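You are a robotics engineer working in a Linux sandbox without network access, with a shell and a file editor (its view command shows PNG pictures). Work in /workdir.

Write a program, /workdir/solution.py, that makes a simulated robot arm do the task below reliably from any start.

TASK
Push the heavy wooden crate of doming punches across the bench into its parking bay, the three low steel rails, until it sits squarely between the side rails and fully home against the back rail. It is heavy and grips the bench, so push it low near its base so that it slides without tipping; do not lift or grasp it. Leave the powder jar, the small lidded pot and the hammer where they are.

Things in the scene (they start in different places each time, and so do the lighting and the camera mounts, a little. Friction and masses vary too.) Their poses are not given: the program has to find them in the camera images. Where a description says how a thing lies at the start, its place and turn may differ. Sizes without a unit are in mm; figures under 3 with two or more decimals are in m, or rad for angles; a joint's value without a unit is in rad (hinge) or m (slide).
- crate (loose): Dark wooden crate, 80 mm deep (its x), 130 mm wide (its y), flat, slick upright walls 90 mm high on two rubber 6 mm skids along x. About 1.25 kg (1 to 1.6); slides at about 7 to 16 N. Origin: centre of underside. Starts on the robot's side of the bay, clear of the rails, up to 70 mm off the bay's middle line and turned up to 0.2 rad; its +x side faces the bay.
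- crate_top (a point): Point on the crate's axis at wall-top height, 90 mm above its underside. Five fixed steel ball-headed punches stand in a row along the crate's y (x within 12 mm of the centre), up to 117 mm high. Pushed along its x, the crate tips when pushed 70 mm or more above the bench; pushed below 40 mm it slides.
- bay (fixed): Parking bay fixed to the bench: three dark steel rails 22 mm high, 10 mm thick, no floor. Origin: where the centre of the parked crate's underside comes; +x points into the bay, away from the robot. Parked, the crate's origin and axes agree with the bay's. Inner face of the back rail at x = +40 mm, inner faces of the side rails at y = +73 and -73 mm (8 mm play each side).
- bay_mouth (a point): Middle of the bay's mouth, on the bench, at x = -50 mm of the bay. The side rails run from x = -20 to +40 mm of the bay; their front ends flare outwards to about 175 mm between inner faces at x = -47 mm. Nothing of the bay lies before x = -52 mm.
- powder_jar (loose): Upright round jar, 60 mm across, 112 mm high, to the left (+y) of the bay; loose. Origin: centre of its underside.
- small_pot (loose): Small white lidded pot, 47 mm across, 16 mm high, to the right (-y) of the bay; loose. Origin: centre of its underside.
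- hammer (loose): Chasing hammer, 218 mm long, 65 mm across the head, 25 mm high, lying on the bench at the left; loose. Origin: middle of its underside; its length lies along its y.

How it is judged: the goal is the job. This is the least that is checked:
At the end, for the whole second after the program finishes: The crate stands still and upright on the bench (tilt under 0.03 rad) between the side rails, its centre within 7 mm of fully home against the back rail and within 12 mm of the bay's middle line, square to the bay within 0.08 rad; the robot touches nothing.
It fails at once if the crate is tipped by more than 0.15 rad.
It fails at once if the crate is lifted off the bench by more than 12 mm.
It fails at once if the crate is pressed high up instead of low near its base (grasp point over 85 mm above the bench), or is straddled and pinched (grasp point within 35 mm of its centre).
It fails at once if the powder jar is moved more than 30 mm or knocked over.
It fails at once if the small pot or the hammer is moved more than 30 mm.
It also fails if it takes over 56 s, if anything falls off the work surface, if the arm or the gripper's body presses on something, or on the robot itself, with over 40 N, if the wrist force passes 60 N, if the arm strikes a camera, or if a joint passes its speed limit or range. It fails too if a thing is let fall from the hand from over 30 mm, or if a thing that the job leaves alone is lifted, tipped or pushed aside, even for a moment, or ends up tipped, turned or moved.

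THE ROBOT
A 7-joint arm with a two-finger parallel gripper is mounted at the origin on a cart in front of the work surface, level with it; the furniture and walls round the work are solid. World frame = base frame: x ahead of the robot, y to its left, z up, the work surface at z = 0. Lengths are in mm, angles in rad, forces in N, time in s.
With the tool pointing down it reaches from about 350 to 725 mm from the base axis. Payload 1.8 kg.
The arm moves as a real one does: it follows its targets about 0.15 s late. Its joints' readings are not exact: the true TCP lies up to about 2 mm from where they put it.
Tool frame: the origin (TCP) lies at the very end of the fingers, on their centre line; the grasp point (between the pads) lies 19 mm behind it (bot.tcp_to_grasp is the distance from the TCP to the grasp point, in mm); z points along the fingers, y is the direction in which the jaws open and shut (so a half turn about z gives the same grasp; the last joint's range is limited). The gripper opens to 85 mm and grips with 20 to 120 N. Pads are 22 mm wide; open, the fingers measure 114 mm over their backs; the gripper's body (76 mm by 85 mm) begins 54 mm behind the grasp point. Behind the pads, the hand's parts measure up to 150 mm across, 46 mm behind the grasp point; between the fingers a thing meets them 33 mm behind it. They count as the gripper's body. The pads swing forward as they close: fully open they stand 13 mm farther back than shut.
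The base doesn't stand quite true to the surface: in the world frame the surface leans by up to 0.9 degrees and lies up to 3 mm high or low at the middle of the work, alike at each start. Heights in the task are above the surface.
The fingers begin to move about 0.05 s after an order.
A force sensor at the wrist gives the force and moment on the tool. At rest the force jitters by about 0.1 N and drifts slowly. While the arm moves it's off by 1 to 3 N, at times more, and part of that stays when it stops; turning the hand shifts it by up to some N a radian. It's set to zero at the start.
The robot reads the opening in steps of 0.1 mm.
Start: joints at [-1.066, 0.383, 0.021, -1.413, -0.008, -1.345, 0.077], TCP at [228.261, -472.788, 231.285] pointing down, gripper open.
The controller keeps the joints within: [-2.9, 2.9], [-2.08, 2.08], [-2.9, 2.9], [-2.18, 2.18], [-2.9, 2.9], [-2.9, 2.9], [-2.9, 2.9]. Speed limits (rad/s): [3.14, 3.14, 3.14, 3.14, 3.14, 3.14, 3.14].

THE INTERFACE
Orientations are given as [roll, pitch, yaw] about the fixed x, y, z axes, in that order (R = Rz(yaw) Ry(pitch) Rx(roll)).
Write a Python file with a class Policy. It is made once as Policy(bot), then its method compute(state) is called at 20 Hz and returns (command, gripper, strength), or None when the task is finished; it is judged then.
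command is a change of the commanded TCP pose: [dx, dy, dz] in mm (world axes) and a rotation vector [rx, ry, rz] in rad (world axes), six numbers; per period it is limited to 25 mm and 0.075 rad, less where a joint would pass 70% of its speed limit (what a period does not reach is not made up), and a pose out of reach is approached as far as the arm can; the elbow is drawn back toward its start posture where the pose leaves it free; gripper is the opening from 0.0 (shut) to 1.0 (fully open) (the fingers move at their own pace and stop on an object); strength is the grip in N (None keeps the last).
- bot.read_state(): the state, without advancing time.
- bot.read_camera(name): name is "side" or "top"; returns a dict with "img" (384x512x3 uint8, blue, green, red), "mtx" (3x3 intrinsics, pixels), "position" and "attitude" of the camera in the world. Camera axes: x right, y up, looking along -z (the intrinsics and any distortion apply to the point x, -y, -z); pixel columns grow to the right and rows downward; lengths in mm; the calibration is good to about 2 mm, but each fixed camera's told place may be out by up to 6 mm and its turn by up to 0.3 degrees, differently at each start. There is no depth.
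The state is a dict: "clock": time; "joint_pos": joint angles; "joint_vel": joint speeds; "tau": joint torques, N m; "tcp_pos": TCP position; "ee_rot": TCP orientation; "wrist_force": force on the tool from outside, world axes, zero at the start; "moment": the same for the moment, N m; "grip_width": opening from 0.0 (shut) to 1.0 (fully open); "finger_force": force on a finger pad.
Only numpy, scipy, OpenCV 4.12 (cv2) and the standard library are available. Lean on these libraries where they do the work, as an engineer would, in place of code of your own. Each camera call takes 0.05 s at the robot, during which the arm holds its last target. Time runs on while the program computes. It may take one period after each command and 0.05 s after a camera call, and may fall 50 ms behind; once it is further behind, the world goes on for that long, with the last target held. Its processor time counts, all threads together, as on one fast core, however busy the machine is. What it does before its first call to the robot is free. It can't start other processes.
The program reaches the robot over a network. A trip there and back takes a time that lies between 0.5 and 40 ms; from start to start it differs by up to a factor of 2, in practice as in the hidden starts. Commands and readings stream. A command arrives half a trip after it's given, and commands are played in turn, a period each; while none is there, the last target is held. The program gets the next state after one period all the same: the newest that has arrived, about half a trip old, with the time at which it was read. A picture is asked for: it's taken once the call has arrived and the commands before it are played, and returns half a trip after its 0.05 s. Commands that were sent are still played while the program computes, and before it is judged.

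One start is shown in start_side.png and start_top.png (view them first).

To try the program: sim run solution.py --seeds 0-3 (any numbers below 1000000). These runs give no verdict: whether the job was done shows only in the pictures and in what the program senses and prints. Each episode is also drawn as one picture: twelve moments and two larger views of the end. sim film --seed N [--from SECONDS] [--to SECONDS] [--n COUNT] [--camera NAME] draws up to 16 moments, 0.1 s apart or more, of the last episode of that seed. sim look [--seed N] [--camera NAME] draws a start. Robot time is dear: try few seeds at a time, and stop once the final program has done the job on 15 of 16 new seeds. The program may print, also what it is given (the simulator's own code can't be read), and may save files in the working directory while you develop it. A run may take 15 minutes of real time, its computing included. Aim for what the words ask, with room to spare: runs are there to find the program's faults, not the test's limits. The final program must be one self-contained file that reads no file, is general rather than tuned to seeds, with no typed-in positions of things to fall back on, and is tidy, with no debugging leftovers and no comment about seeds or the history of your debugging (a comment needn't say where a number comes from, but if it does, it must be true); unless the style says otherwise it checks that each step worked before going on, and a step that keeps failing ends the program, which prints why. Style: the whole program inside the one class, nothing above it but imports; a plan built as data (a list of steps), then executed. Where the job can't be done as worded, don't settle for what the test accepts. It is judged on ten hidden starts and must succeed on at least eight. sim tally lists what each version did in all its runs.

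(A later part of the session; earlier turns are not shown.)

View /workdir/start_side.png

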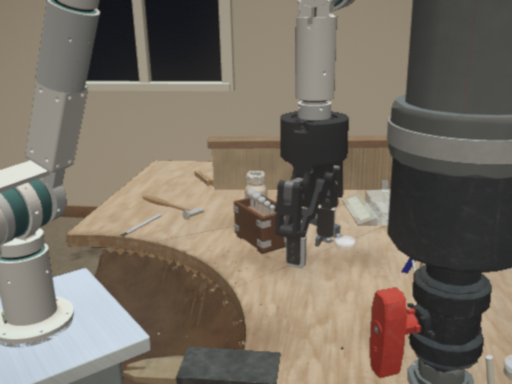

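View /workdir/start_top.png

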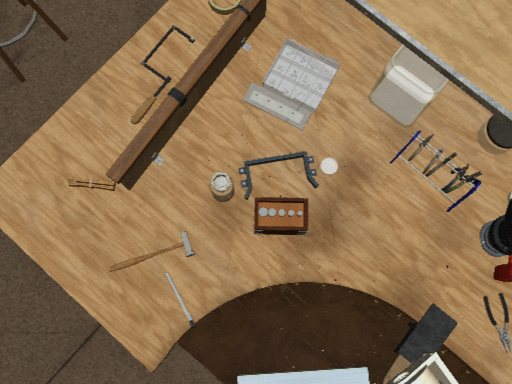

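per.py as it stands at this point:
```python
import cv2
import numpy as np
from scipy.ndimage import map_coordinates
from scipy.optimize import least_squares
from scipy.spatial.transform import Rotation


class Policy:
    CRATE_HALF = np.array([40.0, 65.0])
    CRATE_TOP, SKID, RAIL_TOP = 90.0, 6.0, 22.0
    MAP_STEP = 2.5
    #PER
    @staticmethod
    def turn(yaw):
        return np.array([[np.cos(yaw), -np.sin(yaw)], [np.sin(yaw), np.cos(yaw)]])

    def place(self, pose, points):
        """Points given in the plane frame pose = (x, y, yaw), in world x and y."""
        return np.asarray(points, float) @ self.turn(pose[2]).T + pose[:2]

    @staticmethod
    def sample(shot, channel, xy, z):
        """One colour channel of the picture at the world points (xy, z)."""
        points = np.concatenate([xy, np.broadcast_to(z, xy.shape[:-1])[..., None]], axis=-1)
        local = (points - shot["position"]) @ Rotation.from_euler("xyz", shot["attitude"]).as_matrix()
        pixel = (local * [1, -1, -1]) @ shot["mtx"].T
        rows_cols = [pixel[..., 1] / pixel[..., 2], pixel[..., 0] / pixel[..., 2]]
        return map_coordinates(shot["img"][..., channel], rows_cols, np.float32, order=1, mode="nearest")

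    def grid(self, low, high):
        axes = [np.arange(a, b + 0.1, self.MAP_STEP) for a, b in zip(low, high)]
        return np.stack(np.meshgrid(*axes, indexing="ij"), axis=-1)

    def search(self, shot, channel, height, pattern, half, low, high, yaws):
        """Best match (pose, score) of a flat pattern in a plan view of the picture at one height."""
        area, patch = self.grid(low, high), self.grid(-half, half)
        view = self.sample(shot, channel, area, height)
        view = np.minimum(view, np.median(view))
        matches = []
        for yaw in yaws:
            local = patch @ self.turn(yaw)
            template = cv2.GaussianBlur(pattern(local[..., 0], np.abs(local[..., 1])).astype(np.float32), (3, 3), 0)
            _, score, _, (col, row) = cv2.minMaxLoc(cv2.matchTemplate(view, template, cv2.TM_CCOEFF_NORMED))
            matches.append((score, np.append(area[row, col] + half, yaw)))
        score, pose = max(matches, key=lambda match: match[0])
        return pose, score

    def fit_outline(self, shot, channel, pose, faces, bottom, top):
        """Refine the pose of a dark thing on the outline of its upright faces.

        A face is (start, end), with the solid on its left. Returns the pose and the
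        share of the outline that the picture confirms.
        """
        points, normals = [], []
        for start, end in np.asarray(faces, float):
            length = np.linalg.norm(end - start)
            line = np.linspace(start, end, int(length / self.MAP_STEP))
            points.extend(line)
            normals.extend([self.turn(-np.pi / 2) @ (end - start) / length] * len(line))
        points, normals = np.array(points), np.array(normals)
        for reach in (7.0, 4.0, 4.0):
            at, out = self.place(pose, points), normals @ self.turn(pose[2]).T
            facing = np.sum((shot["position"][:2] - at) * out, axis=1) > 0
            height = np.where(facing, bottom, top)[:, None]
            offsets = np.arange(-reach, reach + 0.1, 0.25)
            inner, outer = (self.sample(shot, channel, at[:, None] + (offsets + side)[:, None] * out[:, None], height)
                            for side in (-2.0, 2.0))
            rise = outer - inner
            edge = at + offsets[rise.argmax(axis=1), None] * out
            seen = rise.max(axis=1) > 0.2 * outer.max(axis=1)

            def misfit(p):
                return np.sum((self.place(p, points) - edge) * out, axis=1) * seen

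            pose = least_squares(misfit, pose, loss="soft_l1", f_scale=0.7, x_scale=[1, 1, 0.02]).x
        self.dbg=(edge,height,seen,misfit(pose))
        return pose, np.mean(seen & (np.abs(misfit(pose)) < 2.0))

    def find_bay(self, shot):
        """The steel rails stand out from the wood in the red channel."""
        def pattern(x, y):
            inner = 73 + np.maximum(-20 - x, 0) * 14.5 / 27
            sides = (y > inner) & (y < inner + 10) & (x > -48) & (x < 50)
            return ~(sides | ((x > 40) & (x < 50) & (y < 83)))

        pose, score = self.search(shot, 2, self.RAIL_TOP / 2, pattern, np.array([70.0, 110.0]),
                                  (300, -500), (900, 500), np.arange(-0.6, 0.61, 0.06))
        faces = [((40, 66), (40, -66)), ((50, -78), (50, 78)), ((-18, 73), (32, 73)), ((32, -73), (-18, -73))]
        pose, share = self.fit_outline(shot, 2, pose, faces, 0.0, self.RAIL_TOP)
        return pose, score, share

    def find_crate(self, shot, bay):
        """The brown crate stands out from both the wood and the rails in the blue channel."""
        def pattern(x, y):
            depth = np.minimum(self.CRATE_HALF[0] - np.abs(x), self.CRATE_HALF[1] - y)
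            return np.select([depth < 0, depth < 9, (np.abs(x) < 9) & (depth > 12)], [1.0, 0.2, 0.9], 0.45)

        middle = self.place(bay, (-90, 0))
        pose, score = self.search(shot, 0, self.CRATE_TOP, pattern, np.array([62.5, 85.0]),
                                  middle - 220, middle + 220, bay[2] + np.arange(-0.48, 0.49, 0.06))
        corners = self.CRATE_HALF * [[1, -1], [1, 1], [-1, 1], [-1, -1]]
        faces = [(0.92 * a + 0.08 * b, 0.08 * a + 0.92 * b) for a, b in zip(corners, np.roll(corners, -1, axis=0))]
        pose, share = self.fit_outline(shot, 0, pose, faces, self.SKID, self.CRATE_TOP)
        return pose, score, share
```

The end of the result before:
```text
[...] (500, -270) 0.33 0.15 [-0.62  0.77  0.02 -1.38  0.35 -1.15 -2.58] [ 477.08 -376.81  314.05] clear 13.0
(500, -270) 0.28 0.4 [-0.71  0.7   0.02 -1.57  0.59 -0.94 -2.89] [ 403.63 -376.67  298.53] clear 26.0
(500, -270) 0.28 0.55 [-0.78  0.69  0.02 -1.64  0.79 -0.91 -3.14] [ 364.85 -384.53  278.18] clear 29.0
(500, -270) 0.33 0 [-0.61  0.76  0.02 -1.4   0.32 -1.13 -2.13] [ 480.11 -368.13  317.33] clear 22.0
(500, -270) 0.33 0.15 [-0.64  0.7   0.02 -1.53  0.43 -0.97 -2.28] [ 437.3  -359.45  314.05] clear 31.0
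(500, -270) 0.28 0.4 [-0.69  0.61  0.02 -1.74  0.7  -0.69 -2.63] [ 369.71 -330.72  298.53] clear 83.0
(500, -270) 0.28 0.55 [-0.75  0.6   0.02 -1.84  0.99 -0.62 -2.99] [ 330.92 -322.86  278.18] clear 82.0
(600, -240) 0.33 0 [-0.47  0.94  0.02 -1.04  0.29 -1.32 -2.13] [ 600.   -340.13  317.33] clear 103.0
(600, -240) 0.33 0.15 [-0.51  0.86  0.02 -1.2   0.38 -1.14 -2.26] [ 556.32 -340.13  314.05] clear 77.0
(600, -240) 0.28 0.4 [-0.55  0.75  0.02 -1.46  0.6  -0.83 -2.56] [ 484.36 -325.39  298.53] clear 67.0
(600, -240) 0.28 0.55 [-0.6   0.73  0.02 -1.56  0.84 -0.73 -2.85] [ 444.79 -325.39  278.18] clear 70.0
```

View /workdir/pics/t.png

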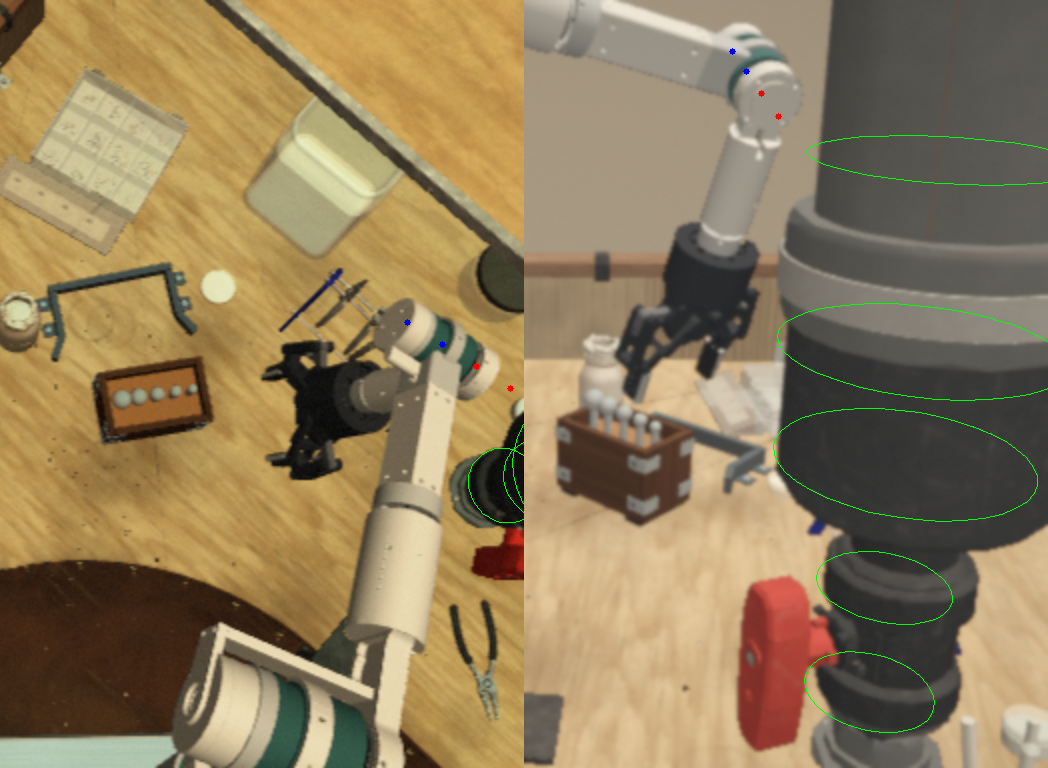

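```bash
cd /workdir; cat > solution.py <<'E'
from collections import deque, namedtuple

import cv2
import numpy as np
from scipy.ndimage import map_coordinates
from scipy.optimize import least_squares
from scipy.spatial.transform import Rotation


class Policy:
    """Parks the crate: centre it on the bay's line from the side, then push it home from behind.

    Every push is made low down with the tips of two parted fingers, which keeps the crate
    square to the hand. The top camera tells how far the crate has to go; the wrist force
    tells where its wall is and when it meets the back rail. Units are mm, rad, N and s.
    """

    class Fault(Exception):
        """Something did not go as planned."""

    # A step of the plan is repeated until done() holds; moves() lists (action, arguments...).
    Step = namedtuple("Step", "name moves done")
    # How a wall is pushed: heading in the bay's frame, wall distance from the crate's centre,
    # finger gap, the hand's lean along the wall, TCP heights for finding the wall and for pushing.
    Wall = namedtuple("Wall", "heading distance gap lean touch_z push_z")

    # Side pushes lean the hand toward the robot, away from the jar and the bench fittings.
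    # Where the hammer may lie close by, the fingers come in above its height.
    REAR = Wall(0.0, 40.0, 60.0, 0.0, 27.0, 17.0)
    LEFT = Wall(-np.pi / 2, 65.0, 32.0, 0.15, 34.0, 20.0)
    RIGHT = Wall(np.pi / 2, 65.0, 32.0, -0.3, 23.0, 23.0)

    CRATE_HALF = np.array([40.0, 65.0])
    CRATE_TOP, SKID_TOP, RAIL_TOP, BAY_FRONT = 90.0, 6.0, 22.0, -52.0
    MAP_STEP = 2.5

    FULL_GAP, FINGER_THICKNESS, TIP_LEAD = 85.0, 12.0, 10.0
    TILT_RANGE = (0.24, 0.30)  # enough tilt for the fingertips to lead the rest of the hand
    HAND_LENGTH, WRIST_RADIUS = 309.0, 315.0  # TCP to wrist; nearest easy wrist-to-base distance
    TRAVEL_Z, STANDOFF = 155.0, 20.0

    PERIOD, LAG_PERIODS, TRACK_GAIN = 0.05, 4, 0.1
    TOUCH_FORCE, BUMP_FORCE, SEAT_FORCE = 3.0, 10.0, 24.0
    TOUCH_SPEED, PUSH_SPEED, SEAT_SPEED = 16.0, 35.0, 8.0
    TRIES, LATEST_TRY = 3, 40.0

    def __init__(self, bot):
        self.bot = bot
        self.state = None
        self.bay = None  # (x, y, yaw) in the world
        self.crate = None  # (x, y, yaw) in the bay's frame
        self.seated = False
        self.contact = None
        self.opening = 1.0
        self.targets = deque(maxlen=self.LAG_PERIODS + 1)
        self.forces = deque(maxlen=3)
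        self.force_zero = np.zeros(3)
        self.commands = self.execute([
            self.Step("find the bay and the crate", self.survey_moves, lambda: self.crate is not None),
            self.Step("centre the crate", self.centre_moves, self.is_centred),
            self.Step("push the crate home", self.home_moves, self.is_parked),
        ])

    def compute(self, state):
        self.state = state
        self.forces.append(state["wrist_force"])
        command = next(self.commands, None)
        return None if command is None else (command, self.opening, 120.0)

    # ---------------------------------------------------------------- plan

    def execute(self, plan):
        for step in plan:
            problem = yield from self.perform(step)
            if problem:
                print(f"Stopped: could not {step.name}: {problem}.")
                return
        print(f"Parked: {self.describe_crate()}.")

    def perform(self, step):
        """Repeat a step until its check passes. Returns None, or why it was given up."""
        problem = "not tried"
        for _ in range(self.TRIES):
            if step.done():
                return None
            if self.state["clock"] > self.LATEST_TRY:
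                return f"out of time ({problem})"
            try:
                for action, *arguments in step.moves():
                    yield from action(*arguments)
                problem = self.describe_crate()
            except self.Fault as fault:
                problem = str(fault)
                print(f"Trying to {step.name}: {problem}.")
                try:
                    yield from self.recover()
                except self.Fault as second:
                    return f"{fault}, and then {second}"
        return None if step.done() else problem

    def survey_moves(self):
        return [(self.take_over,), (self.look,)]

    def centre_moves(self):
        _, offset, yaw = self.crate
        wall = self.LEFT if offset > 0 else self.RIGHT
        # A turned crate spends part of the stroke on turning square to the fingers.
        stroke = abs(offset) + min(self.turning_lead(wall, yaw), 0.18 * abs(offset))
        return self.approach_moves(wall) + [
            (self.slide, wall, stroke),
            (self.back_off, wall, 25.0),
            (self.rise,),
            (self.look,),
        ]

    def home_moves(self):
        x, _, yaw = self.crate
        return self.approach_moves(self.REAR) + [
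            (self.seat, self.REAR, self.turning_lead(self.REAR, yaw) - x),
            (self.back_off, self.REAR, 80.0),
            (self.look,),
        ]

    def approach_moves(self, wall):
        """Come down beside a wall of the crate and feel for it."""
        direction = self.direction(wall)[:2]
        reach = wall.distance + self.turning_lead(wall, self.crate[2]) + self.TIP_LEAD
        contact = self.place(self.bay, self.crate[:2]) - reach * direction
        start = contact - self.STANDOFF * direction
        hand = self.hand_rotation(wall, np.linalg.norm(contact))
        return [
            (self.rise,),
            (self.set_gap, wall.gap),
            (self.move, np.append(start, self.TRAVEL_Z), hand, 260.0),
            (self.move, np.append(start, wall.touch_z), hand, 75.0),
            (self.touch, wall),
        ]

    def is_centred(self):
        """On the middle line, or already between the flares, which then guide it."""
        x, y, _ = self.crate
        in_mouth = x + self.CRATE_HALF[0] > self.BAY_FRONT
        return abs(y) < (15.0 if in_mouth else 4.0)

    def is_parked(self):
        x, y, yaw = self.crate
        return self.seated and abs(x) < 3.5 and abs(y) < 9.0 and abs(yaw) < 0.04

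    def describe_crate(self):
        return "the crate is at x = {:.1f} mm, y = {:.1f} mm, yaw = {:.3f} rad of the bay".format(*self.crate)

    # ---------------------------------------------------------------- geometry

    @staticmethod
    def turn(yaw):
        return np.array([[np.cos(yaw), -np.sin(yaw)], [np.sin(yaw), np.cos(yaw)]])

    def place(self, pose, points):
        """World x and y of points given in the frame pose = (x, y, yaw)."""
        return np.asarray(points, float) @ self.turn(pose[2]).T + pose[:2]

    def direction(self, wall):
        heading = self.bay[2] + wall.heading
        return np.array([np.cos(heading), np.sin(heading), 0.0])

    def turning_lead(self, wall, yaw):
        """How much sooner a finger meets the wall of a turned crate than that of a square one."""
        return (wall.gap / 2 + self.FINGER_THICKNESS) * abs(np.tan(yaw)) + wall.distance * (1 / np.cos(yaw) - 1)

    def hand_rotation(self, wall, radius):
        """Fingers side by side, tilted toward the wall; less so where the wrist is short of room."""
        tilt = np.clip((radius - self.WRIST_RADIUS) / self.HAND_LENGTH, *self.TILT_RANGE)
        hand = Rotation.from_euler("ZXY", [self.bay[2] + wall.heading, wall.lean, -tilt])
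        # The equivalent half turn keeps the last joint in range when pushing to the left.
        return hand * Rotation.from_euler("y" if wall.heading > 0 else "x", np.pi)

    # ---------------------------------------------------------------- motion

    def measured_pose(self):
        return np.array(self.state["tcp_pos"]), Rotation.from_euler("xyz", self.state["ee_rot"])

    @staticmethod
    def pose_change(before, after):
        return np.append(after[0] - before[0], (after[1] * before[1].inv()).as_rotvec())

    def tracking_error(self):
        return self.pose_change(self.measured_pose(), self.targets[0])

    def force(self):
        return np.median(self.forces, axis=0) - self.force_zero

    def command(self, position, rotation):
        """One period's command: the change of target plus a share of what the arm has missed."""
        change = self.pose_change(self.targets[-1], (position, rotation))
        self.targets.append((position, rotation))
        return change + self.TRACK_GAIN * self.tracking_error()

    def take_over(self):
        """Let the arm come to rest and start the targets from where it stands."""
        for _ in range(6):
            yield np.zeros(6)
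        self.targets.extend([self.measured_pose()] * self.targets.maxlen)

    def set_gap(self, gap):
        self.opening = gap / self.FULL_GAP
        yield self.command(*self.targets[-1])

    def move(self, position, rotation, speed, guarded=True):
        """Straight, smooth move; a guarded one ends in a fault if the hand meets anything."""
        start, start_rotation = self.targets[-1]
        change = self.pose_change(self.targets[-1], (position, rotation))
        duration = max(np.linalg.norm(change[:3]) / speed, np.linalg.norm(change[3:]) / 0.7, 0.3)
        periods = int(np.ceil(duration / self.PERIOD))
        for count in range(1, periods + 40):
            share = (1 - np.cos(np.pi * min(count / periods, 1.0))) / 2
            yield self.command(start + share * change[:3], Rotation.from_rotvec(share * change[3:]) * start_rotation)
            if guarded and np.linalg.norm(self.force()) > self.BUMP_FORCE:
                raise self.Fault("the hand met something on its way")
            error = self.tracking_error()
            if count > periods + self.LAG_PERIODS and np.linalg.norm(error[:3]) < 2.5 and np.linalg.norm(error[3:]) < 0.02:
                return
        raise self.Fault("the arm did not reach its target")

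    def rise(self, guarded=True):
        position, rotation = self.targets[-1]
        if position[2] < self.TRAVEL_Z - 1:
            yield from self.move(np.append(position[:2], self.TRAVEL_Z), rotation, 160.0, guarded)

    def back_off(self, wall, distance):
        """Leave the crate, climbing back above the height of the hammer."""
        position, rotation = self.targets[-1]
        goal = np.append((position - distance * self.direction(wall))[:2], wall.touch_z + 10)
        yield from self.move(goal, rotation, 100.0, guarded=False)

    def recover(self):
        """After a fault, withdraw along the fingers, clear the crate and look again."""
        if self.crate is not None:
            position, rotation = self.measured_pose()
            yield self.pose_change(self.targets[-1], (position, rotation))
            yield from self.take_over()
            yield from self.move(position - rotation.apply([0, 0, 60]), rotation, 100.0, guarded=False)
            yield from self.rise(guarded=False)
            aside = self.place(self.bay, (self.crate[0], 0)) + [0, 230]
            yield from self.move(np.append(aside, self.TRAVEL_Z), self.hand_rotation(self.LEFT, np.inf), 260.0)
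            yield from self.look()

    def advance(self, wall, distance, height):
        """Command a small step toward a wall, easing the fingers to a height."""
        position, rotation = self.targets[-1]
        climb = np.clip(height - position[2], -1.0, 1.0)
        return self.command(position + distance * self.direction(wall) + [0, 0, climb], rotation)

    def resistance(self, wall):
        return -self.force() @ self.direction(wall)

    def pushed(self, wall):
        """How far the target has gone beyond the point of first contact."""
        return (self.targets[-1][0] - self.contact) @ self.direction(wall)

    def touch(self, wall):
        """Creep forward until the crate is felt, and note where."""
        self.force_zero = np.mean(self.forces, axis=0)
        step = self.TOUCH_SPEED * self.PERIOD
        for _ in range(int(2.2 * self.STANDOFF / step)):
            self.contact = self.measured_pose()[0]
            yield self.advance(wall, step, wall.touch_z)
            if self.resistance(wall) > self.TOUCH_FORCE:
                return
        raise self.Fault("the crate was not felt where it was seen")

    def slide(self, wall, stroke):
        """Push the crate on by a set distance."""
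        resting = 0
        while resting < 10:
            left = stroke - self.pushed(wall)
            resting += left < 0.3
            yield self.advance(wall, np.clip(0.4 * left, 0.0, self.PUSH_SPEED * self.PERIOD), wall.push_z)
            if self.resistance(wall) > self.SEAT_FORCE:
                raise self.Fault("the crate jammed")

    def seat(self, wall, stroke):
        """Push the crate on, slowly at the end, until the back rail stops it."""
        self.seated = False
        while self.resistance(wall) < self.SEAT_FORCE:
            left = stroke - self.pushed(wall)
            if left < -20.0:
                raise self.Fault("the back rail was not felt")
            speed = np.interp(left, [5.0, 15.0], [self.SEAT_SPEED, self.PUSH_SPEED])
            yield self.advance(wall, speed * self.PERIOD, wall.push_z)
        self.seated = True

    # ---------------------------------------------------------------- vision

    def look(self):
        """Measure the crate against the bay, which cancels most of the camera's calibration error."""
        shot = self.bot.read_camera("top")
        if self.bay is None:
            self.bay = self.find_bay(shot)
        crate = self.find_crate(shot)
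        self.crate = np.append((crate[:2] - self.bay[:2]) @ self.turn(self.bay[2]), crate[2] - self.bay[2])
        yield np.zeros(6)

    def find_bay(self, shot):
        """The steel rails stand out from the wood in the red channel."""
        def pattern(x, y):
            inner = np.interp(x, [-47, -20], [87.5, 73])
            sides = (y > inner) & (y < inner + 10) & (x > -48) & (x < 50)
            return ~(sides | ((x > 40) & (x < 50) & (y < 83)))

        reachable = self.grid((300, -500), (900, 500))
        pose, score = self.search(shot, 2, self.RAIL_TOP / 2, reachable, pattern, (70, 110), np.arange(-0.6, 0.61, 0.06))
        faces = [((40, 66), (40, -66)), ((50, -78), (50, 78)), ((-18, 73), (32, 73)), ((32, -73), (-18, -73))]
        pose, confirmed = self.fit_outline(shot, 2, pose, faces, 0.0, self.RAIL_TOP)
        if score < 0.45 or confirmed < 0.7:
            raise self.Fault("the bay was not seen")
        return pose

    def find_crate(self, shot):
        """The brown crate stands out from both the wood and the rails in the blue channel."""
        def pattern(x, y):
            depth = np.minimum(self.CRATE_HALF[0] - np.abs(x), self.CRATE_HALF[1] - y)
            outside, rim, punches = depth < 0, depth < 9, (np.abs(x) < 9) & (depth > 12)
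            return np.select([outside, rim, punches], [1.0, 0.2, 0.9], 0.45)

        middle = self.place(self.bay, (-90, 0))
        pose, score = self.search(shot, 0, self.CRATE_TOP, self.grid(middle - 220, middle + 220), pattern,
                                  (62.5, 85), self.bay[2] + np.arange(-0.48, 0.49, 0.06))
        corners = self.CRATE_HALF * [[1, -1], [1, 1], [-1, 1], [-1, -1]]
        faces = [(0.92 * a + 0.08 * b, 0.08 * a + 0.92 * b) for a, b in zip(corners, np.roll(corners, -1, axis=0))]
        pose, confirmed = self.fit_outline(shot, 0, pose, faces, self.SKID_TOP, self.CRATE_TOP)
        if score < 0.45 or confirmed < 0.55:
            raise self.Fault("the crate was not seen")
        return pose

    def grid(self, low, high):
        axes = [np.arange(a, b + 0.1, self.MAP_STEP) for a, b in zip(low, high)]
        return np.stack(np.meshgrid(*axes, indexing="ij"), axis=-1)

    @staticmethod
    def sample(shot, channel, xy, z):
        """One colour channel of the picture at the world points (xy, z)."""
        points = np.concatenate([xy, np.broadcast_to(z, xy.shape[:-1])[..., None]], axis=-1)
        local = (points - shot["position"]) @ Rotation.from_euler("xyz", shot["attitude"]).as_matrix()
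        pixel = (local * [1, -1, -1]) @ shot["mtx"].T
        rows_cols = [pixel[..., 1] / pixel[..., 2], pixel[..., 0] / pixel[..., 2]]
        return map_coordinates(shot["img"][..., channel], rows_cols, np.float32, order=1, mode="nearest")

    def search(self, shot, channel, height, area, pattern, half, yaws):
        """Pose and score of the best match of pattern(x, |y|) in a plan view of an area."""
        half = np.array(half, float)
        view = self.sample(shot, channel, area, height)
        view = np.minimum(view, np.median(view))
        patch = self.grid(-half, half)
        matches = []
        for yaw in yaws:
            local = patch @ self.turn(yaw)
            template = cv2.GaussianBlur(pattern(local[..., 0], np.abs(local[..., 1])).astype(np.float32), (3, 3), 0)
            _, score, _, (col, row) = cv2.minMaxLoc(cv2.matchTemplate(view, template, cv2.TM_CCOEFF_NORMED))
            matches.append((np.append(area[row, col] + half, yaw), score))
        return max(matches, key=lambda match: match[1])

    def fit_outline(self, shot, channel, pose, faces, bottom, top):
        """Refine the pose of a dark thing on the outline of its upright faces.

        A face is (start, end) with the solid on its left. Its outline is its bottom edge if it
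        faces the camera, else its top edge. Returns the pose and the share of outline confirmed.
        """
        points, normals = [], []
        for start, end in np.asarray(faces, float):
            length = np.linalg.norm(end - start)
            line = np.linspace(start, end, int(length / self.MAP_STEP))
            points.extend(line)
            normals.extend([self.turn(-np.pi / 2) @ (end - start) / length] * len(line))
        points, normals = np.array(points), np.array(normals)

        def misfit(guess, edge, outward, seen):
            return np.sum((self.place(guess, points) - edge) * outward, axis=1) * seen

        for reach in (7.0, 4.0, 4.0):
            at, outward = self.place(pose, points), normals @ self.turn(pose[2]).T
            facing = np.sum((shot["position"][:2] - at) * outward, axis=1) > 0
            height = np.where(facing, bottom, top)[:, None]
            offsets = np.arange(-reach, reach + 0.1, 0.25)
            inner, outer = (self.sample(shot, channel, at[:, None] + (offsets + side)[:, None] * outward[:, None], height)
                            for side in (-2.0, 2.0))
            contrast = outer - inner
            edge = at + offsets[contrast.argmax(axis=1), None] * outward
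            seen = contrast.max(axis=1) > 0.2 * outer.max(axis=1)
            fit = least_squares(misfit, pose, args=(edge, outward, seen), loss="soft_l1", f_scale=0.7, x_scale=[1, 1, 0.02])
            pose = fit.x
        return pose, np.mean(seen & (np.abs(fit.fun) < 2.0))
E
cat > mkdev.sh <<'E'
cat solution.py > dev.py
cat >> dev.py <<'X'

import pickle
Base=Policy
class Policy(Base):
    def __init__(s,bot):
        s.log=[];s.shots=[];s.q=[];super().__init__(bot)
    def search(s,*a):
        r=super().search(*a);s.q.append(round(r[1],2));s.shot=a[0];return r
    def fit_outline(s,*a):
        r=super().fit_outline(*a);s.q.append(round(float(r[1]),2));return r
    def look(s):
        try: yield from super().look()
        finally:
            s.shots.append((s.shot,s.bay,s.crate));print('look t=%.1f'%s.state['clock'],s.bay.round(2),s.crate.round(3),s.q);s.q=[]
    def touch(s,w):
        p=s.targets[-1][0];print('  q',s.state['joint_pos'].round(2))
        yield from super().touch(w);print('  touch t=%.1f after %.1f'%(s.state['clock'],(s.contact-p)@s.direction(w)))
    def seat(s,w,st):
        yield from super().seat(w,st);print('  seat expected %.1f got %.1f'%(st,(s.state['tcp_pos']-s.contact)@s.direction(w)))
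    def compute(s,st):
        r=super().compute(st)
        s.log.append((st,s.targets[-1][0] if s.targets else st['tcp_pos']))
        if r is None: pickle.dump((s.log,s.shots),open('data/run_%d_%d.pk'%tuple(s.bay[:2]),'wb'))
        return r
X
E
sh mkdev.sh; sim run dev.py --seeds 3
```

```text
seed 3: ran (24.6 s, 0.05 s of it while the program computed)
  peaks (forces smoothed over 0.04 s; joint_speed as a share of its limit): {'wrist_N': 33.05, 'joint_speed': 0.24}
  printed:
    look t=0.5 [6.3068e+02 4.7320e+01 4.0000e-02] [-137.45    -7.549   -0.138] [0.84, 1.0, 0.84, 0.98]
      q [-0.42  0.5   0.16 -1.93  0.55 -0.6   0.76]
      touch t=7.1 after 25.4
    look t=9.6 [6.3068e+02 4.7320e+01 4.0000e-02] [-1.39236e+02  1.08200e+00 -1.11000e-01] [0.85, 1.0]
      q [ 0.61  0.43 -0.47 -2.17  0.48 -0.31 -0.27]
      touch t=16.3 after 21.3
      seat expected 144.2 got 144.0
    look t=23.3 [6.3068e+02 4.7320e+01 4.0000e-02] [-3.660e-01  3.478e+00  3.000e-03] [0.65, 0.87]
    Parked: the crate is at x = -0.4 mm, y = 3.5 mm, yaw = 0.003 rad of the bay.
seed 3 drawn, picture: /workdir/pics/film_7_3.png
1 run
```

View /workdir/pics/film_7_3.png

```bash
cd /workdir; sed -i 's/^Base=Policy/np.set_printoptions(suppress=True);Base=Policy/' mkdev.sh; cat > pl.py <<'E'
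import pickle,sys,numpy as np
from scipy.spatial.transform import Rotation as R
np.set_printoptions(suppress=True,precision=1,linewidth=150)
log,sh=pickle.load(open(sys.argv[1],'rb'));a,b,n=map(float,sys.argv[2:5])
for s,p in log[::int(n)]:
    if a<=s['clock']<=b:
        r=R.from_euler('xyz',s['ee_rot']);F=r.inv().apply(s['wrist_force']);M=r.inv().apply(s['moment'])
        print('%.2f'%s['clock'],s['tcp_pos'],p-s['tcp_pos'],s['wrist_force'],'M',(M*1000).round(),'lever %.0f'%(1000*M[1]/F[0]),'gap %.1f'%(s['grip_width']*85),'q4 %.3f'%s['joint_pos'][3])
E
python3 pl.py data/run_630_47.pk 14 22.5 3; python3 pl.py data/run_630_47.pk 5 8.5 3; sim film --seed 3 --from 16 --to 22.2 --n 12 --camera side
```

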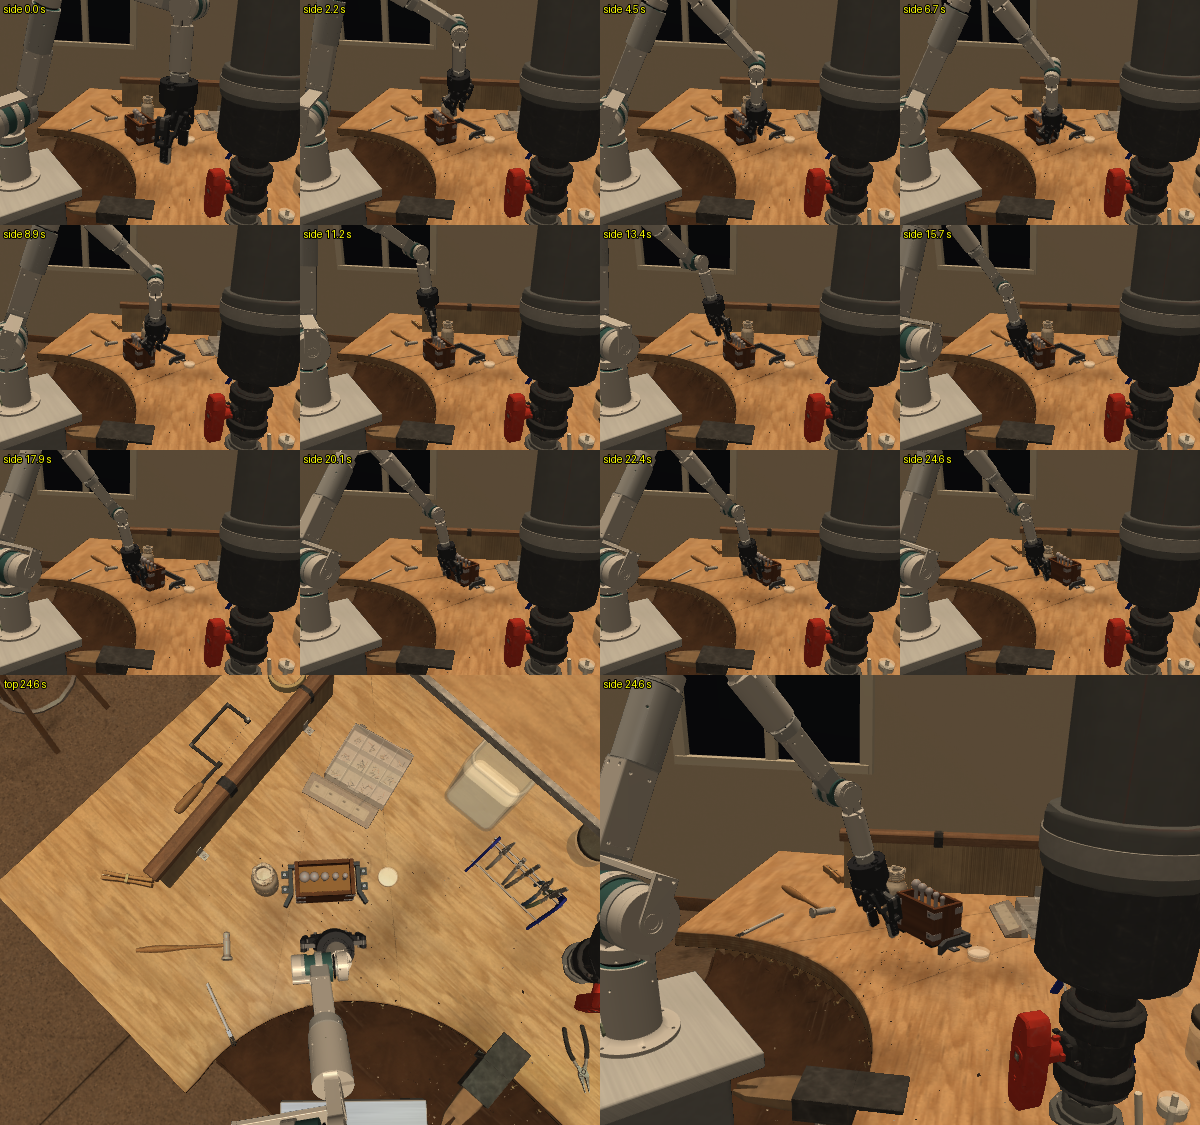

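```text
14.12 [416.5  40.4  47.3] [  0.1  -0.1 -13.9] [-1.4  0.5 -0.4] M [  15. -193.    9.] lever 134 gap 60.1 q4 -2.173
14.28 [416.6  40.1  36.7] [ 0.   0.2 -8.7] [-0.2  0.4 -0.7] M [   4. -196.    1.] lever 533 gap 60.1 q4 -2.174
14.43 [416.6  40.1  29.9] [ 0.   0.2 -2.9] [ 0.2 -0.1 -0.3] M [   3. -194.   13.] lever -4545 gap 60.1 q4 -2.174
14.57 [416.3  40.3  27.3] [ 0.3  0.1 -0.3] [-0.4 -0.1 -0.4] M [   8. -195.   11.] lever 380 gap 60.1 q4 -2.175
14.72 [416.2  40.1  26.8] [2.1 0.3 0.2] [-0.6  0.2 -0.3] M [   5. -199.    6.] lever 286 gap 60.1 q4 -2.175
14.88 [416.   38.8  26.1] [4.6 1.7 0.9] [-0.3 -0.  -0.3] M [  25. -188.   10.] lever 492 gap 60.1 q4 -2.175
15.03 [417.8  38.   26.1] [5.2 2.6 0.9] [-0.6 -0.5 -0.8] M [   3. -187.    6.] lever 219 gap 60.1 q4 -2.170
15.18 [421.7  38.9  26.8] [3.7 1.7 0.2] [0.2 0.2 0.3] M [   8. -181.   -5.] lever -642 gap 60.1 q4 -2.160
15.32 [424.9  40.3  27.1] [ 2.9  0.4 -0.1] [-0.3  0.1 -0.4] M [   6. -188.    8.] lever 448 gap 60.1 q4 -2.152
15.47 [427.6  41.   27.2] [ 2.6 -0.2 -0.2] [-0.   0.1 -0.6] M [  11. -192.   11.] lever 836 gap 60.1 q4 -2.145
15.62 [430.   41.3  27.2] [ 2.7 -0.4 -0.2] [ 0.2  0.2 -0.1] M [  11. -191.    3.] lever -1442 gap 60.1 q4 -2.138
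15.78 [432.2  41.3  27.1] [ 2.8 -0.3 -0.1] [ 0.3  0.  -0.5] M [  10. -198.   10.] lever -1417 gap 60.1 q4 -2.132
15.93 [434.5  41.3  27.1] [ 2.9 -0.2 -0.1] [-0.1 -0.3 -0.4] M [ -10. -175.   11.] lever 983 gap 60.1 q4 -2.126
16.07 [436.8  41.3  27.1] [ 3.  -0.1 -0.1] [-0.7 -0.  -1.1] M [  12. -194.   12.] lever 186 gap 60.1 q4 -2.120
16.23 [437.8  41.3  26.5] [ 4.4 -0.   0.5] [-3.1 -0.1  1.5] M [ -41. -609.   90.] lever 244 gap 60.1 q4 -2.115
16.38 [438.2  41.1  25.7] [ 8.3  0.4 -0.7] [-7.3 -0.4  2.8] M [ -145. -1167.   183.] lever 189 gap 60.1 q4 -2.112
16.52 [442.4  40.2  24.6] [ 9.4  1.4 -2.6] [-7.1 -1.3  2.7] M [ -295. -1114.   199.] lever 184 gap 60.1 q4 -2.103
16.68 [447.3  40.1  22.2] [ 9.7  1.7 -3.2] [-7.1 -1.6  3.3] M [ -361. -1136.   198.] lever 192 gap 60.1 q4 -2.092
16.82 [453.2  40.3  19.5] [ 9.   1.7 -2.5] [-6.8 -1.6  2.5] M [ -430. -1132.   196.] lever 194 gap 60.1 q4 -2.080
16.98 [458.2  41.1  17. ] [ 9.3  1.1 -0. ] [-9.  -0.7  4.4] M [ -141. -1397.    11.] lever 191 gap 60.1 q4 -2.068
17.12 [465.3  42.   16.9] [7.4 0.5 0.1] [-7.2 -0.9  2.8] M [  -86. -1258.     0.] lever 207 gap 60.1 q4 -2.053
17.27 [470.7  42.5  16.8] [7.3 0.2 0.2] [-8.6 -1.4  4.1] M [  -73. -1370.     5.] lever 194 gap 60.1 q4 -2.039
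17.43 [476.2  42.9  16.8] [ 7.  -0.1  0.2] [-8.9 -1.   3.9] M [  -41. -1339.     2.] lever 182 gap 60.1 q4 -2.024
17.57 [481.5  43.2  16.8] [ 6.9 -0.2  0.2] [-8.5 -0.3  3.8] M [   -5. -1315.   -19.] lever 187 gap 60.1 q4 -2.010
17.73 [486.8  43.6  16.8] [ 6.9 -0.4  0.2] [-7.6 -0.3  4.4] M [   53. -1332.   -53.] lever 224 gap 60.1 q4 -1.995
17.88 [492.1  44.   16.8] [ 6.9 -0.6  0.2] [-8.4  0.2  3.3] M [   41. -1324.   -40.] lever 188 gap 60.1 q4 -1.981
18.02 [497.2  44.4  16.8] [ 7.  -0.7  0.2] [-7.9 -0.8  3.3] M [   12. -1312.   -42.] lever 197 gap 60.1 q4 -1.967
18.18 [502.5  44.7  16.8] [ 7.  -0.8  0.2] [-7.1 -1.1  3. ] M [   11. -1289.   -46.] lever 218 gap 60.1 q4 -1.954
18.32 [507.7  44.9  16.8] [ 7.  -0.9  0.2] [-7.2  0.1  3.3] M [   15. -1290.   -44.] lever 221 gap 60.1 q4 -1.941
18.48 [512.9  45.2  16.8] [ 7.  -0.9  0.2] [-7.7  0.   2.5] M [   10. -1285.   -52.] lever 193 gap 60.1 q4 -1.928
18.62 [518.2  45.4  16.9] [ 7.  -1.   0.1] [-7.3  0.1  2.6] M [    6. -1271.   -48.] lever 207 gap 60.1 q4 -1.915
18.77 [523.4  45.6  16.8] [ 7.1 -1.   0.2] [-7.5 -0.3  2. ] M [   13. -1268.   -54.] lever 193 gap 60.1 q4 -1.902
18.93 [528.6  45.8  16.8] [ 7.1 -1.   0.2] [-7.1 -0.3  2.4] M [   14. -1258.   -42.] lever 207 gap 60.1 q4 -1.889
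19.07 [533.9  45.9  16.8] [ 7.1 -0.9  0.2] [-7.  -0.1  2.2] M [   49. -1263.   -48.] lever 209 gap 60.1 q4 -1.877
19.23 [539.2  46.   16.9] [ 7.  -0.8  0.1] [-7.7 -0.4  2. ] M [   54. -1266.   -60.] lever 186 gap 60.1 q4 -1.864
19.38 [544.4  46.   16.8] [ 7.  -0.6  0.2] [-7.4 -0.3  2. ] M [   59. -1248.   -47.] lever 193 gap 60.1 q4 -1.851
19.52 [549.7  46.   16.9] [ 7.  -0.4  0.1] [-6.4 -0.2  1.6] M [   70. -1254.   -47.] lever 223 gap 60.1 q4 -1.838
19.68 [554.9  46.   16.9] [ 7.  -0.1  0.1] [-6.8  0.4  2.1] M [   55. -1243.   -45.] lever 210 gap 60.1 q4 -1.825
19.82 [560.2  46.   16.9] [7.  0.  0.1] [-6.5 -0.5  1.6] M [   60. -1245.   -38.] lever 216 gap 60.1 q4 -1.812
19.98 [565.4  46.   16.9] [6.3 0.1 0.1] [-7.5  0.   2.1] M [   51. -1248.   -34.] lever 190 gap 60.1 q4 -1.798
20.12 [570.2  46.1  16.9] [4.4 0.1 0.1] [-6.8 -0.3  0.8] M [   38. -1215.   -32.] lever 194 gap 60.1 q4 -1.786
20.27 [573.6  46.2  16.9] [2.9 0.1 0.1] [-6.9 -0.2  1.1] M [   35. -1216.   -34.] lever 194 gap 60.1 q4 -1.778
20.43 [575.8  46.3  16.9] [1.9 0.1 0.1] [-7.  -0.2  0.9] M [   17. -1226.   -28.] lever 191 gap 60.1 q4 -1.773
20.57 [577.3  46.3  16.9] [1.6 0.1 0.1] [-6.6 -0.3  0.9] M [   20. -1224.   -35.] lever 202 gap 60.1 q4 -1.771
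20.73 [578.5  46.4  16.8] [1.6 0.1 0.2] [-7.4 -0.1  1.5] M [   23. -1244.   -19.] lever 189 gap 60.1 q4 -1.769
20.88 [579.7  46.4  16.8] [1.6 0.1 0.2] [-7.1  0.1  2. ] M [   29. -1244.   -33.] lever 201 gap 60.1 q4 -1.767
21.02 [580.6  46.5  16.8] [1.9 0.1 0.2] [-8.3  0.1  2.8] M [   43. -1383.   -34.] lever 195 gap 60.1 q4 -1.765
21.18 [580.7  46.5  16.4] [3.  0.2 0.6] [-11.1  -0.    5.4] M [   96. -1719.   -46.] lever 191 gap 60.1 q4 -1.764
21.32 [580.7  46.4  16.1] [4.2 0.2 0.9] [-13.9  -0.    7.5] M [  120. -2075.   -46.] lever 187 gap 60.1 q4 -1.763
21.48 [580.9  46.6  15.7] [5.2 0.2 1.3] [-15.8   0.2   8.3] M [  113. -2400.   -16.] lever 189 gap 60.1 q4 -1.762
21.62 [581.3  46.9  15.4] [ 6.  -0.1  1.6] [-18.8   0.3   9.8] M [  157. -2772.     7.] lever 183 gap 60.1 q4 -1.761
21.77 [581.7  47.3  15.3] [ 6.8 -0.5  1.7] [-23.    0.5  12.3] M [  130. -3378.    15.] lever 182 gap 60.1 q4 -1.760
21.93 [581.7  47.2  15. ] [ 6.9 -0.4  2.2] [-28.3   0.7  16.4] M [  222. -4048.     9.] lever 180 gap 60.1 q4 -1.758
22.07 [581.8  47.1  14.3] [-2.9 -0.6  5.3] [-29.4   0.6  15.3] M [  120. -4300.    79.] lever 180 gap 60.1 q4 -1.758
22.23 [581.6  47.   14.9] [-21.3  -1.3   9.4] [-12.8  -0.2  -5.6] M [   22. -2701.   172.] lever 194 gap 60.1 q4 -1.768
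22.38 [580.4  45.5  25.5] [-42.   -0.6   4.2] [ 0.9  1.2 -0.2] M [ 19. -97.   4.] lever -117 gap 60.1 q4 -1.800
5.06 [497.5 -65.7  23.1] [-0.2  0.8 -0.1] [ 0.2 -0.2 -0.4] M [-179.  173.    3.] lever 579 gap 32.0 q4 -1.934
5.21 [497.5 -65.4  22.8] [-0.2  3.   0.2] [-0.1 -0.3 -0.6] M [-187.  196.    4.] lever 438 gap 32.0 q4 -1.934
5.36 [497.7 -63.3  22.4] [-0.6  3.2  0.6] [ 0.4 -0.1 -0.1] M [-182.  206.    8.] lever 919 gap 32.0 q4 -1.936
5.51 [497.1 -59.6  21.9] [-0.1  1.9  1.1] [ 0.1 -0.3 -0.7] M [-186.  186.    0.] lever 397 gap 32.0 q4 -1.938
5.66 [496.7 -56.5  21.4] [0.3 1.3 1.6] [ 0.1 -0.1 -0.4] M [-182.  185.   13.] lever 889 gap 32.0 q4 -1.941
5.81 [496.7 -55.1  22.4] [0.2 2.2 0.6] [ 0.2 -0.2 -0.2] M [-183.  176.   -5.] lever 665 gap 32.0 q4 -1.943
5.96 [496.9 -53.4  23.3] [-0.1  2.9 -0.3] [ 0.2 -0.2 -0.4] M [-189.  171.   -1.] lever 525 gap 32.0 q4 -1.945
6.11 [496.9 -51.3  23.7] [-0.2  3.2 -0.7] [ 0.2 -0.  -0. ] M [-181.  171.    0.] lever 2456 gap 32.0 q4 -1.948
6.26 [496.8 -49.   23.6] [-0.2  3.4 -0.6] [-0.   0.4 -0.1] M [-180.  182.   -5.] lever -552 gap 32.0 q4 -1.950
6.41 [496.7 -46.6  23.5] [-0.2  3.4 -0.5] [ 0.4  0.3 -0.5] M [-188.  185.    8.] lever -2294 gap 32.0 q4 -1.952
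6.56 [496.6 -44.2  23.3] [-0.2  3.3 -0.3] [-0.1  0.  -0.1] M [-181.  176.   -4.] lever -16589 gap 32.0 q4 -1.955
6.71 [496.5 -41.8  23.2] [-0.1  3.3 -0.2] [-0.1  0.2 -0.3] M [-177.  181.   -5.] lever -1402 gap 32.0 q4 -1.957
6.86 [496.4 -39.8  23.1] [-0.2  3.8 -0.1] [-0.2 -0.7 -0.3] M [-160.  304.   19.] lever 415 gap 32.0 q4 -1.959
7.01 [496.5 -39.6  23.1] [-0.3  5.9 -0.1] [ 0.1 -3.1  0.3] M [-109.  664.   50.] lever 230 gap 32.0 q4 -1.961
7.16 [496.5 -39.3  23.1] [-0.4  7.9 -0.1] [ 0.2 -6.6  0.9] M [ -27. 1213.  122.] lever 200 gap 32.0 q4 -1.962
7.31 [496.5 -36.   23.1] [-0.5  5.2 -0.1] [ 0.9 -5.4 -0.8] M [  17. 1113.  123.] lever 204 gap 32.0 q4 -1.965
7.46 [496.4 -34.3  23.1] [-0.4  3.7 -0.1] [ 1.  -6.3  0. ] M [  61. 1255.  137.] lever 206 gap 32.0 q4 -1.966
7.61 [496.3 -32.5  23. ] [-0.3  1.9 -0. ] [ 1.3 -5.8  0.2] M [  62. 1163.  122.] lever 207 gap 32.0 q4 -1.966
7.76 [496.4 -31.8  23. ] [-0.3  1.2 -0. ] [ 1.  -5.8 -0.1] M [  21. 1178.  113.] lever 209 gap 32.0 q4 -1.966
7.91 [496.4 -31.1  23. ] [  0.1 -12.    5. ] [ 1.2 -5.5 -0.6] M [  11. 1170.  129.] lever 212 gap 32.0 q4 -1.966
8.06 [493.1 -30.4  25. ] [  3.9 -25.1   8. ] [ 0.  -0.2 -0.9] M [-216.  220.    8.] lever 423 gap 32.0 q4 -1.962
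8.21 [496.4 -38.4  30.8] [  0.6 -17.2   2.2] [-0.6  0.2 -0.6] M [-144.  154.    6.] lever -3498 gap 32.0 q4 -1.944
8.36 [496.9 -52.1  32.5] [ 0.1 -3.5  0.5] [ 0.6 -0.1  0. ] M [-177.  171.    2.] lever 1371 gap 32.0 q4 -1.936
picture: /workdir/pics/part_0_3.png
```

```bash
cd /workdir; python3 - <<'E'
s=open('solution.py').read()
def rep(a,b):
    global s
    assert s.count(a)==1,a
    s=s.replace(a,b)
rep('''    TOUCH_FORCE, BUMP_FORCE, SEAT_FORCE = 3.0, 10.0, 24.0
''','''    TOUCH_FORCE, BUMP_FORCE, JAM_FORCE = 3.0, 10.0, 30.0
    SEAT_FORCE = 10.0  # on top of the force that slides the crate
''')
rep('''            (self.slide, wall, stroke),
            (self.back_off, wall, 25.0),
''','''            (self.slide, wall, stroke),
            (self.back_off, wall, 15.0),
''')
rep('''            (self.back_off, self.REAR, 80.0),
''','''            (self.back_off, self.REAR, 70.0),
''')
rep('''            (self.touch, wall),
''','''            (self.touch, wall),
            (self.lower, wall),
''')
rep('''        """Leave the crate, climbing back above the height of the hammer."""
        position, rotation = self.targets[-1]
        goal = np.append((position - distance * self.direction(wall))[:2], wall.touch_z + 10)
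        yield from self.move(goal, rotation, 100.0, guarded=False)
''','''        """Leave the wall on the level, so that the pads do not drag it upward."""
        position, rotation = self.targets[-1]
        yield from self.move(position - distance * self.direction(wall), rotation, 70.0, guarded=False)

    def lower(self, wall):
        """Go down to pushing height just clear of the wall."""
        clear = (self.contact - 5.0 * self.direction(wall))[:2]
        rotation = self.targets[-1][1]
        if wall.push_z < wall.touch_z:
            yield from self.move(np.append(clear, wall.touch_z), rotation, 40.0, guarded=False)
            yield from self.move(np.append(clear, wall.push_z), rotation, 30.0)
''')
rep('''    def advance(self, wall, distance, height):
        """Command a small step toward a wall, easing the fingers to a height."""
        position, rotation = self.targets[-1]
        climb = np.clip(height - position[2], -1.0, 1.0)
        return self.command(position + distance * self.direction(wall) + [0, 0, climb], rotation)
''','''    def advance(self, wall, distance):
        position, rotation = self.targets[-1]
        return self.command(position + distance * self.direction(wall), rotation)
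''')
rep("self.advance(wall, step, wall.touch_z)","self.advance(wall, step)")
rep('''self.PUSH_SPEED * self.PERIOD), wall.push_z)
            if self.resistance(wall) > self.SEAT_FORCE:''','''self.PUSH_SPEED * self.PERIOD))
            if self.resistance(wall) > self.JAM_FORCE:''')
rep('''        while self.resistance(wall) < self.SEAT_FORCE:
            left = stroke - self.pushed(wall)
            if left < -20.0:
                raise self.Fault("the back rail was not felt")
            speed = np.interp(left, [5.0, 15.0], [self.SEAT_SPEED, self.PUSH_SPEED])
            yield self.advance(wall, speed * self.PERIOD, wall.push_z)
''','''        sliding, limit = [], self.JAM_FORCE
        while self.resistance(wall) < limit:
            left = stroke - self.pushed(wall)
            if left < -25.0:
                raise self.Fault("the back rail was not felt")
            if left > 5.0:
                sliding.append(self.resistance(wall))
            elif len(sliding) > 30:
                limit = min(np.median(sliding) + self.SEAT_FORCE, self.JAM_FORCE)
            speed = np.interp(left, [5.0, 15.0], [self.SEAT_SPEED, self.PUSH_SPEED])
            yield self.advance(wall, speed * self.PERIOD)
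''')
open('solution.py','w').write(s)
E
sh mkdev.sh; sim run dev.py --seeds 54; sim run dev.py --seeds 34;  sim run dev.py --seeds 25; sim run dev.py --seeds 52; sim tally
```

```text
seed 54: ran (25.81 s)
  peaks (forces smoothed over 0.04 s; joint_speed as a share of its limit): {'wrist_N': 20.67, 'joint_speed': 0.37}
  printed:
    look t=0.4 [572.22 -60.14   0.04] [-137.954   -5.507   -0.153] [0.79, 1.0, 0.81, 0.93]
      q [-0.67  0.5   0.13 -1.93  0.55 -0.72  0.51]
      touch t=6.5 after 23.7
    look t=9.0 [572.22 -60.14   0.04] [-138.373    0.905   -0.102] [0.84, 0.91]
      q [ 0.57  0.58 -0.93 -2.17  1.05 -0.61 -1.14]
      touch t=16.4 after 16.5
      seat expected 142.9 got 142.5
    look t=24.5 [572.22 -60.14   0.04] [-0.084  5.25   0.003] [0.67, 0.91]
    Parked: the crate is at x = -0.1 mm, y = 5.2 mm, yaw = 0.003 rad of the bay.
seed 54 drawn, picture: /workdir/pics/film_8_54.png
1 run
seed 34: ran (29.11 s, 0.11 s of it while the program computed)
  peaks (forces smoothed over 0.04 s; joint_speed as a share of its limit): {'wrist_N': 19.0, 'joint_speed': 0.6}
  printed:
    look t=0.5 [550.47 114.79   0.06] [-125.432   42.128    0.157] [0.85, 1.0, 0.91, 0.93]
      q [ 0.74  0.55  0.1  -1.85 -0.48 -0.9   2.68]
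      touch t=7.7 after 20.2
    look t=13.2 [550.47 114.79   0.06] [-129.009   -3.988    0.009] [0.88, 0.96]
      q [ 1.16  0.62 -0.97 -2.18  0.96 -0.53 -0.54]
      touch t=20.2 after 23.7
      seat expected 129.4 got 129.1
    look t=27.8 [550.47 114.79   0.06] [-0.105 -3.944 -0.   ] [0.72, 0.95]
    Parked: the crate is at x = -0.1 mm, y = -3.9 mm, yaw = -0.000 rad of the bay.
seed 34 drawn, picture: /workdir/pics/film_9_34.png
1 run
seed 25: ran (27.56 s, 0.26 s of it while the program computed)
  peaks (forces smoothed over 0.04 s; joint_speed as a share of its limit): {'wrist_N': 23.89, 'joint_speed': 0.3}
  printed:
    look t=0.7 [ 575.92 -132.43   -0.05] [-139.467  -41.491    0.108] [0.82, 1.0, 0.81, 0.93]
      q [-0.84  0.57  0.13 -1.8   0.49 -0.8   0.5 ]
      touch t=6.1 after 22.0
    look t=9.9 [ 575.92 -132.43   -0.05] [-128.768    3.664   -0.003] [0.8, 0.91]
      q [ 0.21  0.45 -0.63 -2.17  0.88 -0.45 -1.06]
      touch t=17.6 after 25.8
      seat expected 128.9 got 129.7
    look t=26.2 [ 575.92 -132.43   -0.05] [ 0.078  6.025 -0.   ] [0.64, 0.88]
    Parked: the crate is at x = 0.1 mm, y = 6.0 mm, yaw = -0.000 rad of the bay.
seed 25 drawn, picture: /workdir/pics/film_10_25.png
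1 run
seed 52: ran (29.0 s, 0.16 s of it while the program computed)
  peaks (forces smoothed over 0.04 s; joint_speed as a share of its limit): {'wrist_N': 22.2, 'joint_speed': 0.56}
  printed:
    look t=0.6 [652.48 111.42  -0.19] [-123.558   66.68    -0.194] [0.8, 1.0, 0.8, 0.91]
      q [ 0.65  0.87  0.07 -1.21 -0.38 -1.24  2.65]
      touch t=7.9 after 18.4
    look t=14.4 [652.48 111.42  -0.19] [-106.335   -1.733    0.012] [0.76, 0.93]
      q [ 0.58  0.48 -0.13 -2.04 -0.31 -0.41  0.94]
      touch t=20.4 after 16.6
      seat expected 106.8 got 106.6
    look t=27.7 [652.48 111.42  -0.19] [-0.333 -2.11   0.004] [0.63, 0.96]
    Parked: the crate is at x = -0.3 mm, y = -2.1 mm, yaw = 0.004 rad of the bay.
seed 52 drawn, picture: /workdir/pics/film_11_52.png
1 run
version 1, grab.py: 4 runs, on seeds 0-3; peak wrist force 0 N, highest fall 0 mm, largest shift of a thing to be left alone 0 mm
version 2, probe.py: 1 runs, on seeds 1; peak wrist force 1 N, highest fall 0 mm, largest shift of a thing to be left alone 0 mm
version 3, probe2.py: 1 runs, on seeds 46; peak wrist force 1 N, highest fall 0 mm, largest shift of a thing to be left alone 0 mm
version 4, dev.py: 1 runs, on seeds 3; peak wrist force 33 N, highest fall 0 mm, largest shift of a thing to be left alone 0 mm
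version 5, dev.py: 4 runs, on seeds 25,34,52,54; peak wrist force 24 N, highest fall 0 mm, largest shift of a thing to be left alone 0 mm
The program as it stands hasn't run.
```

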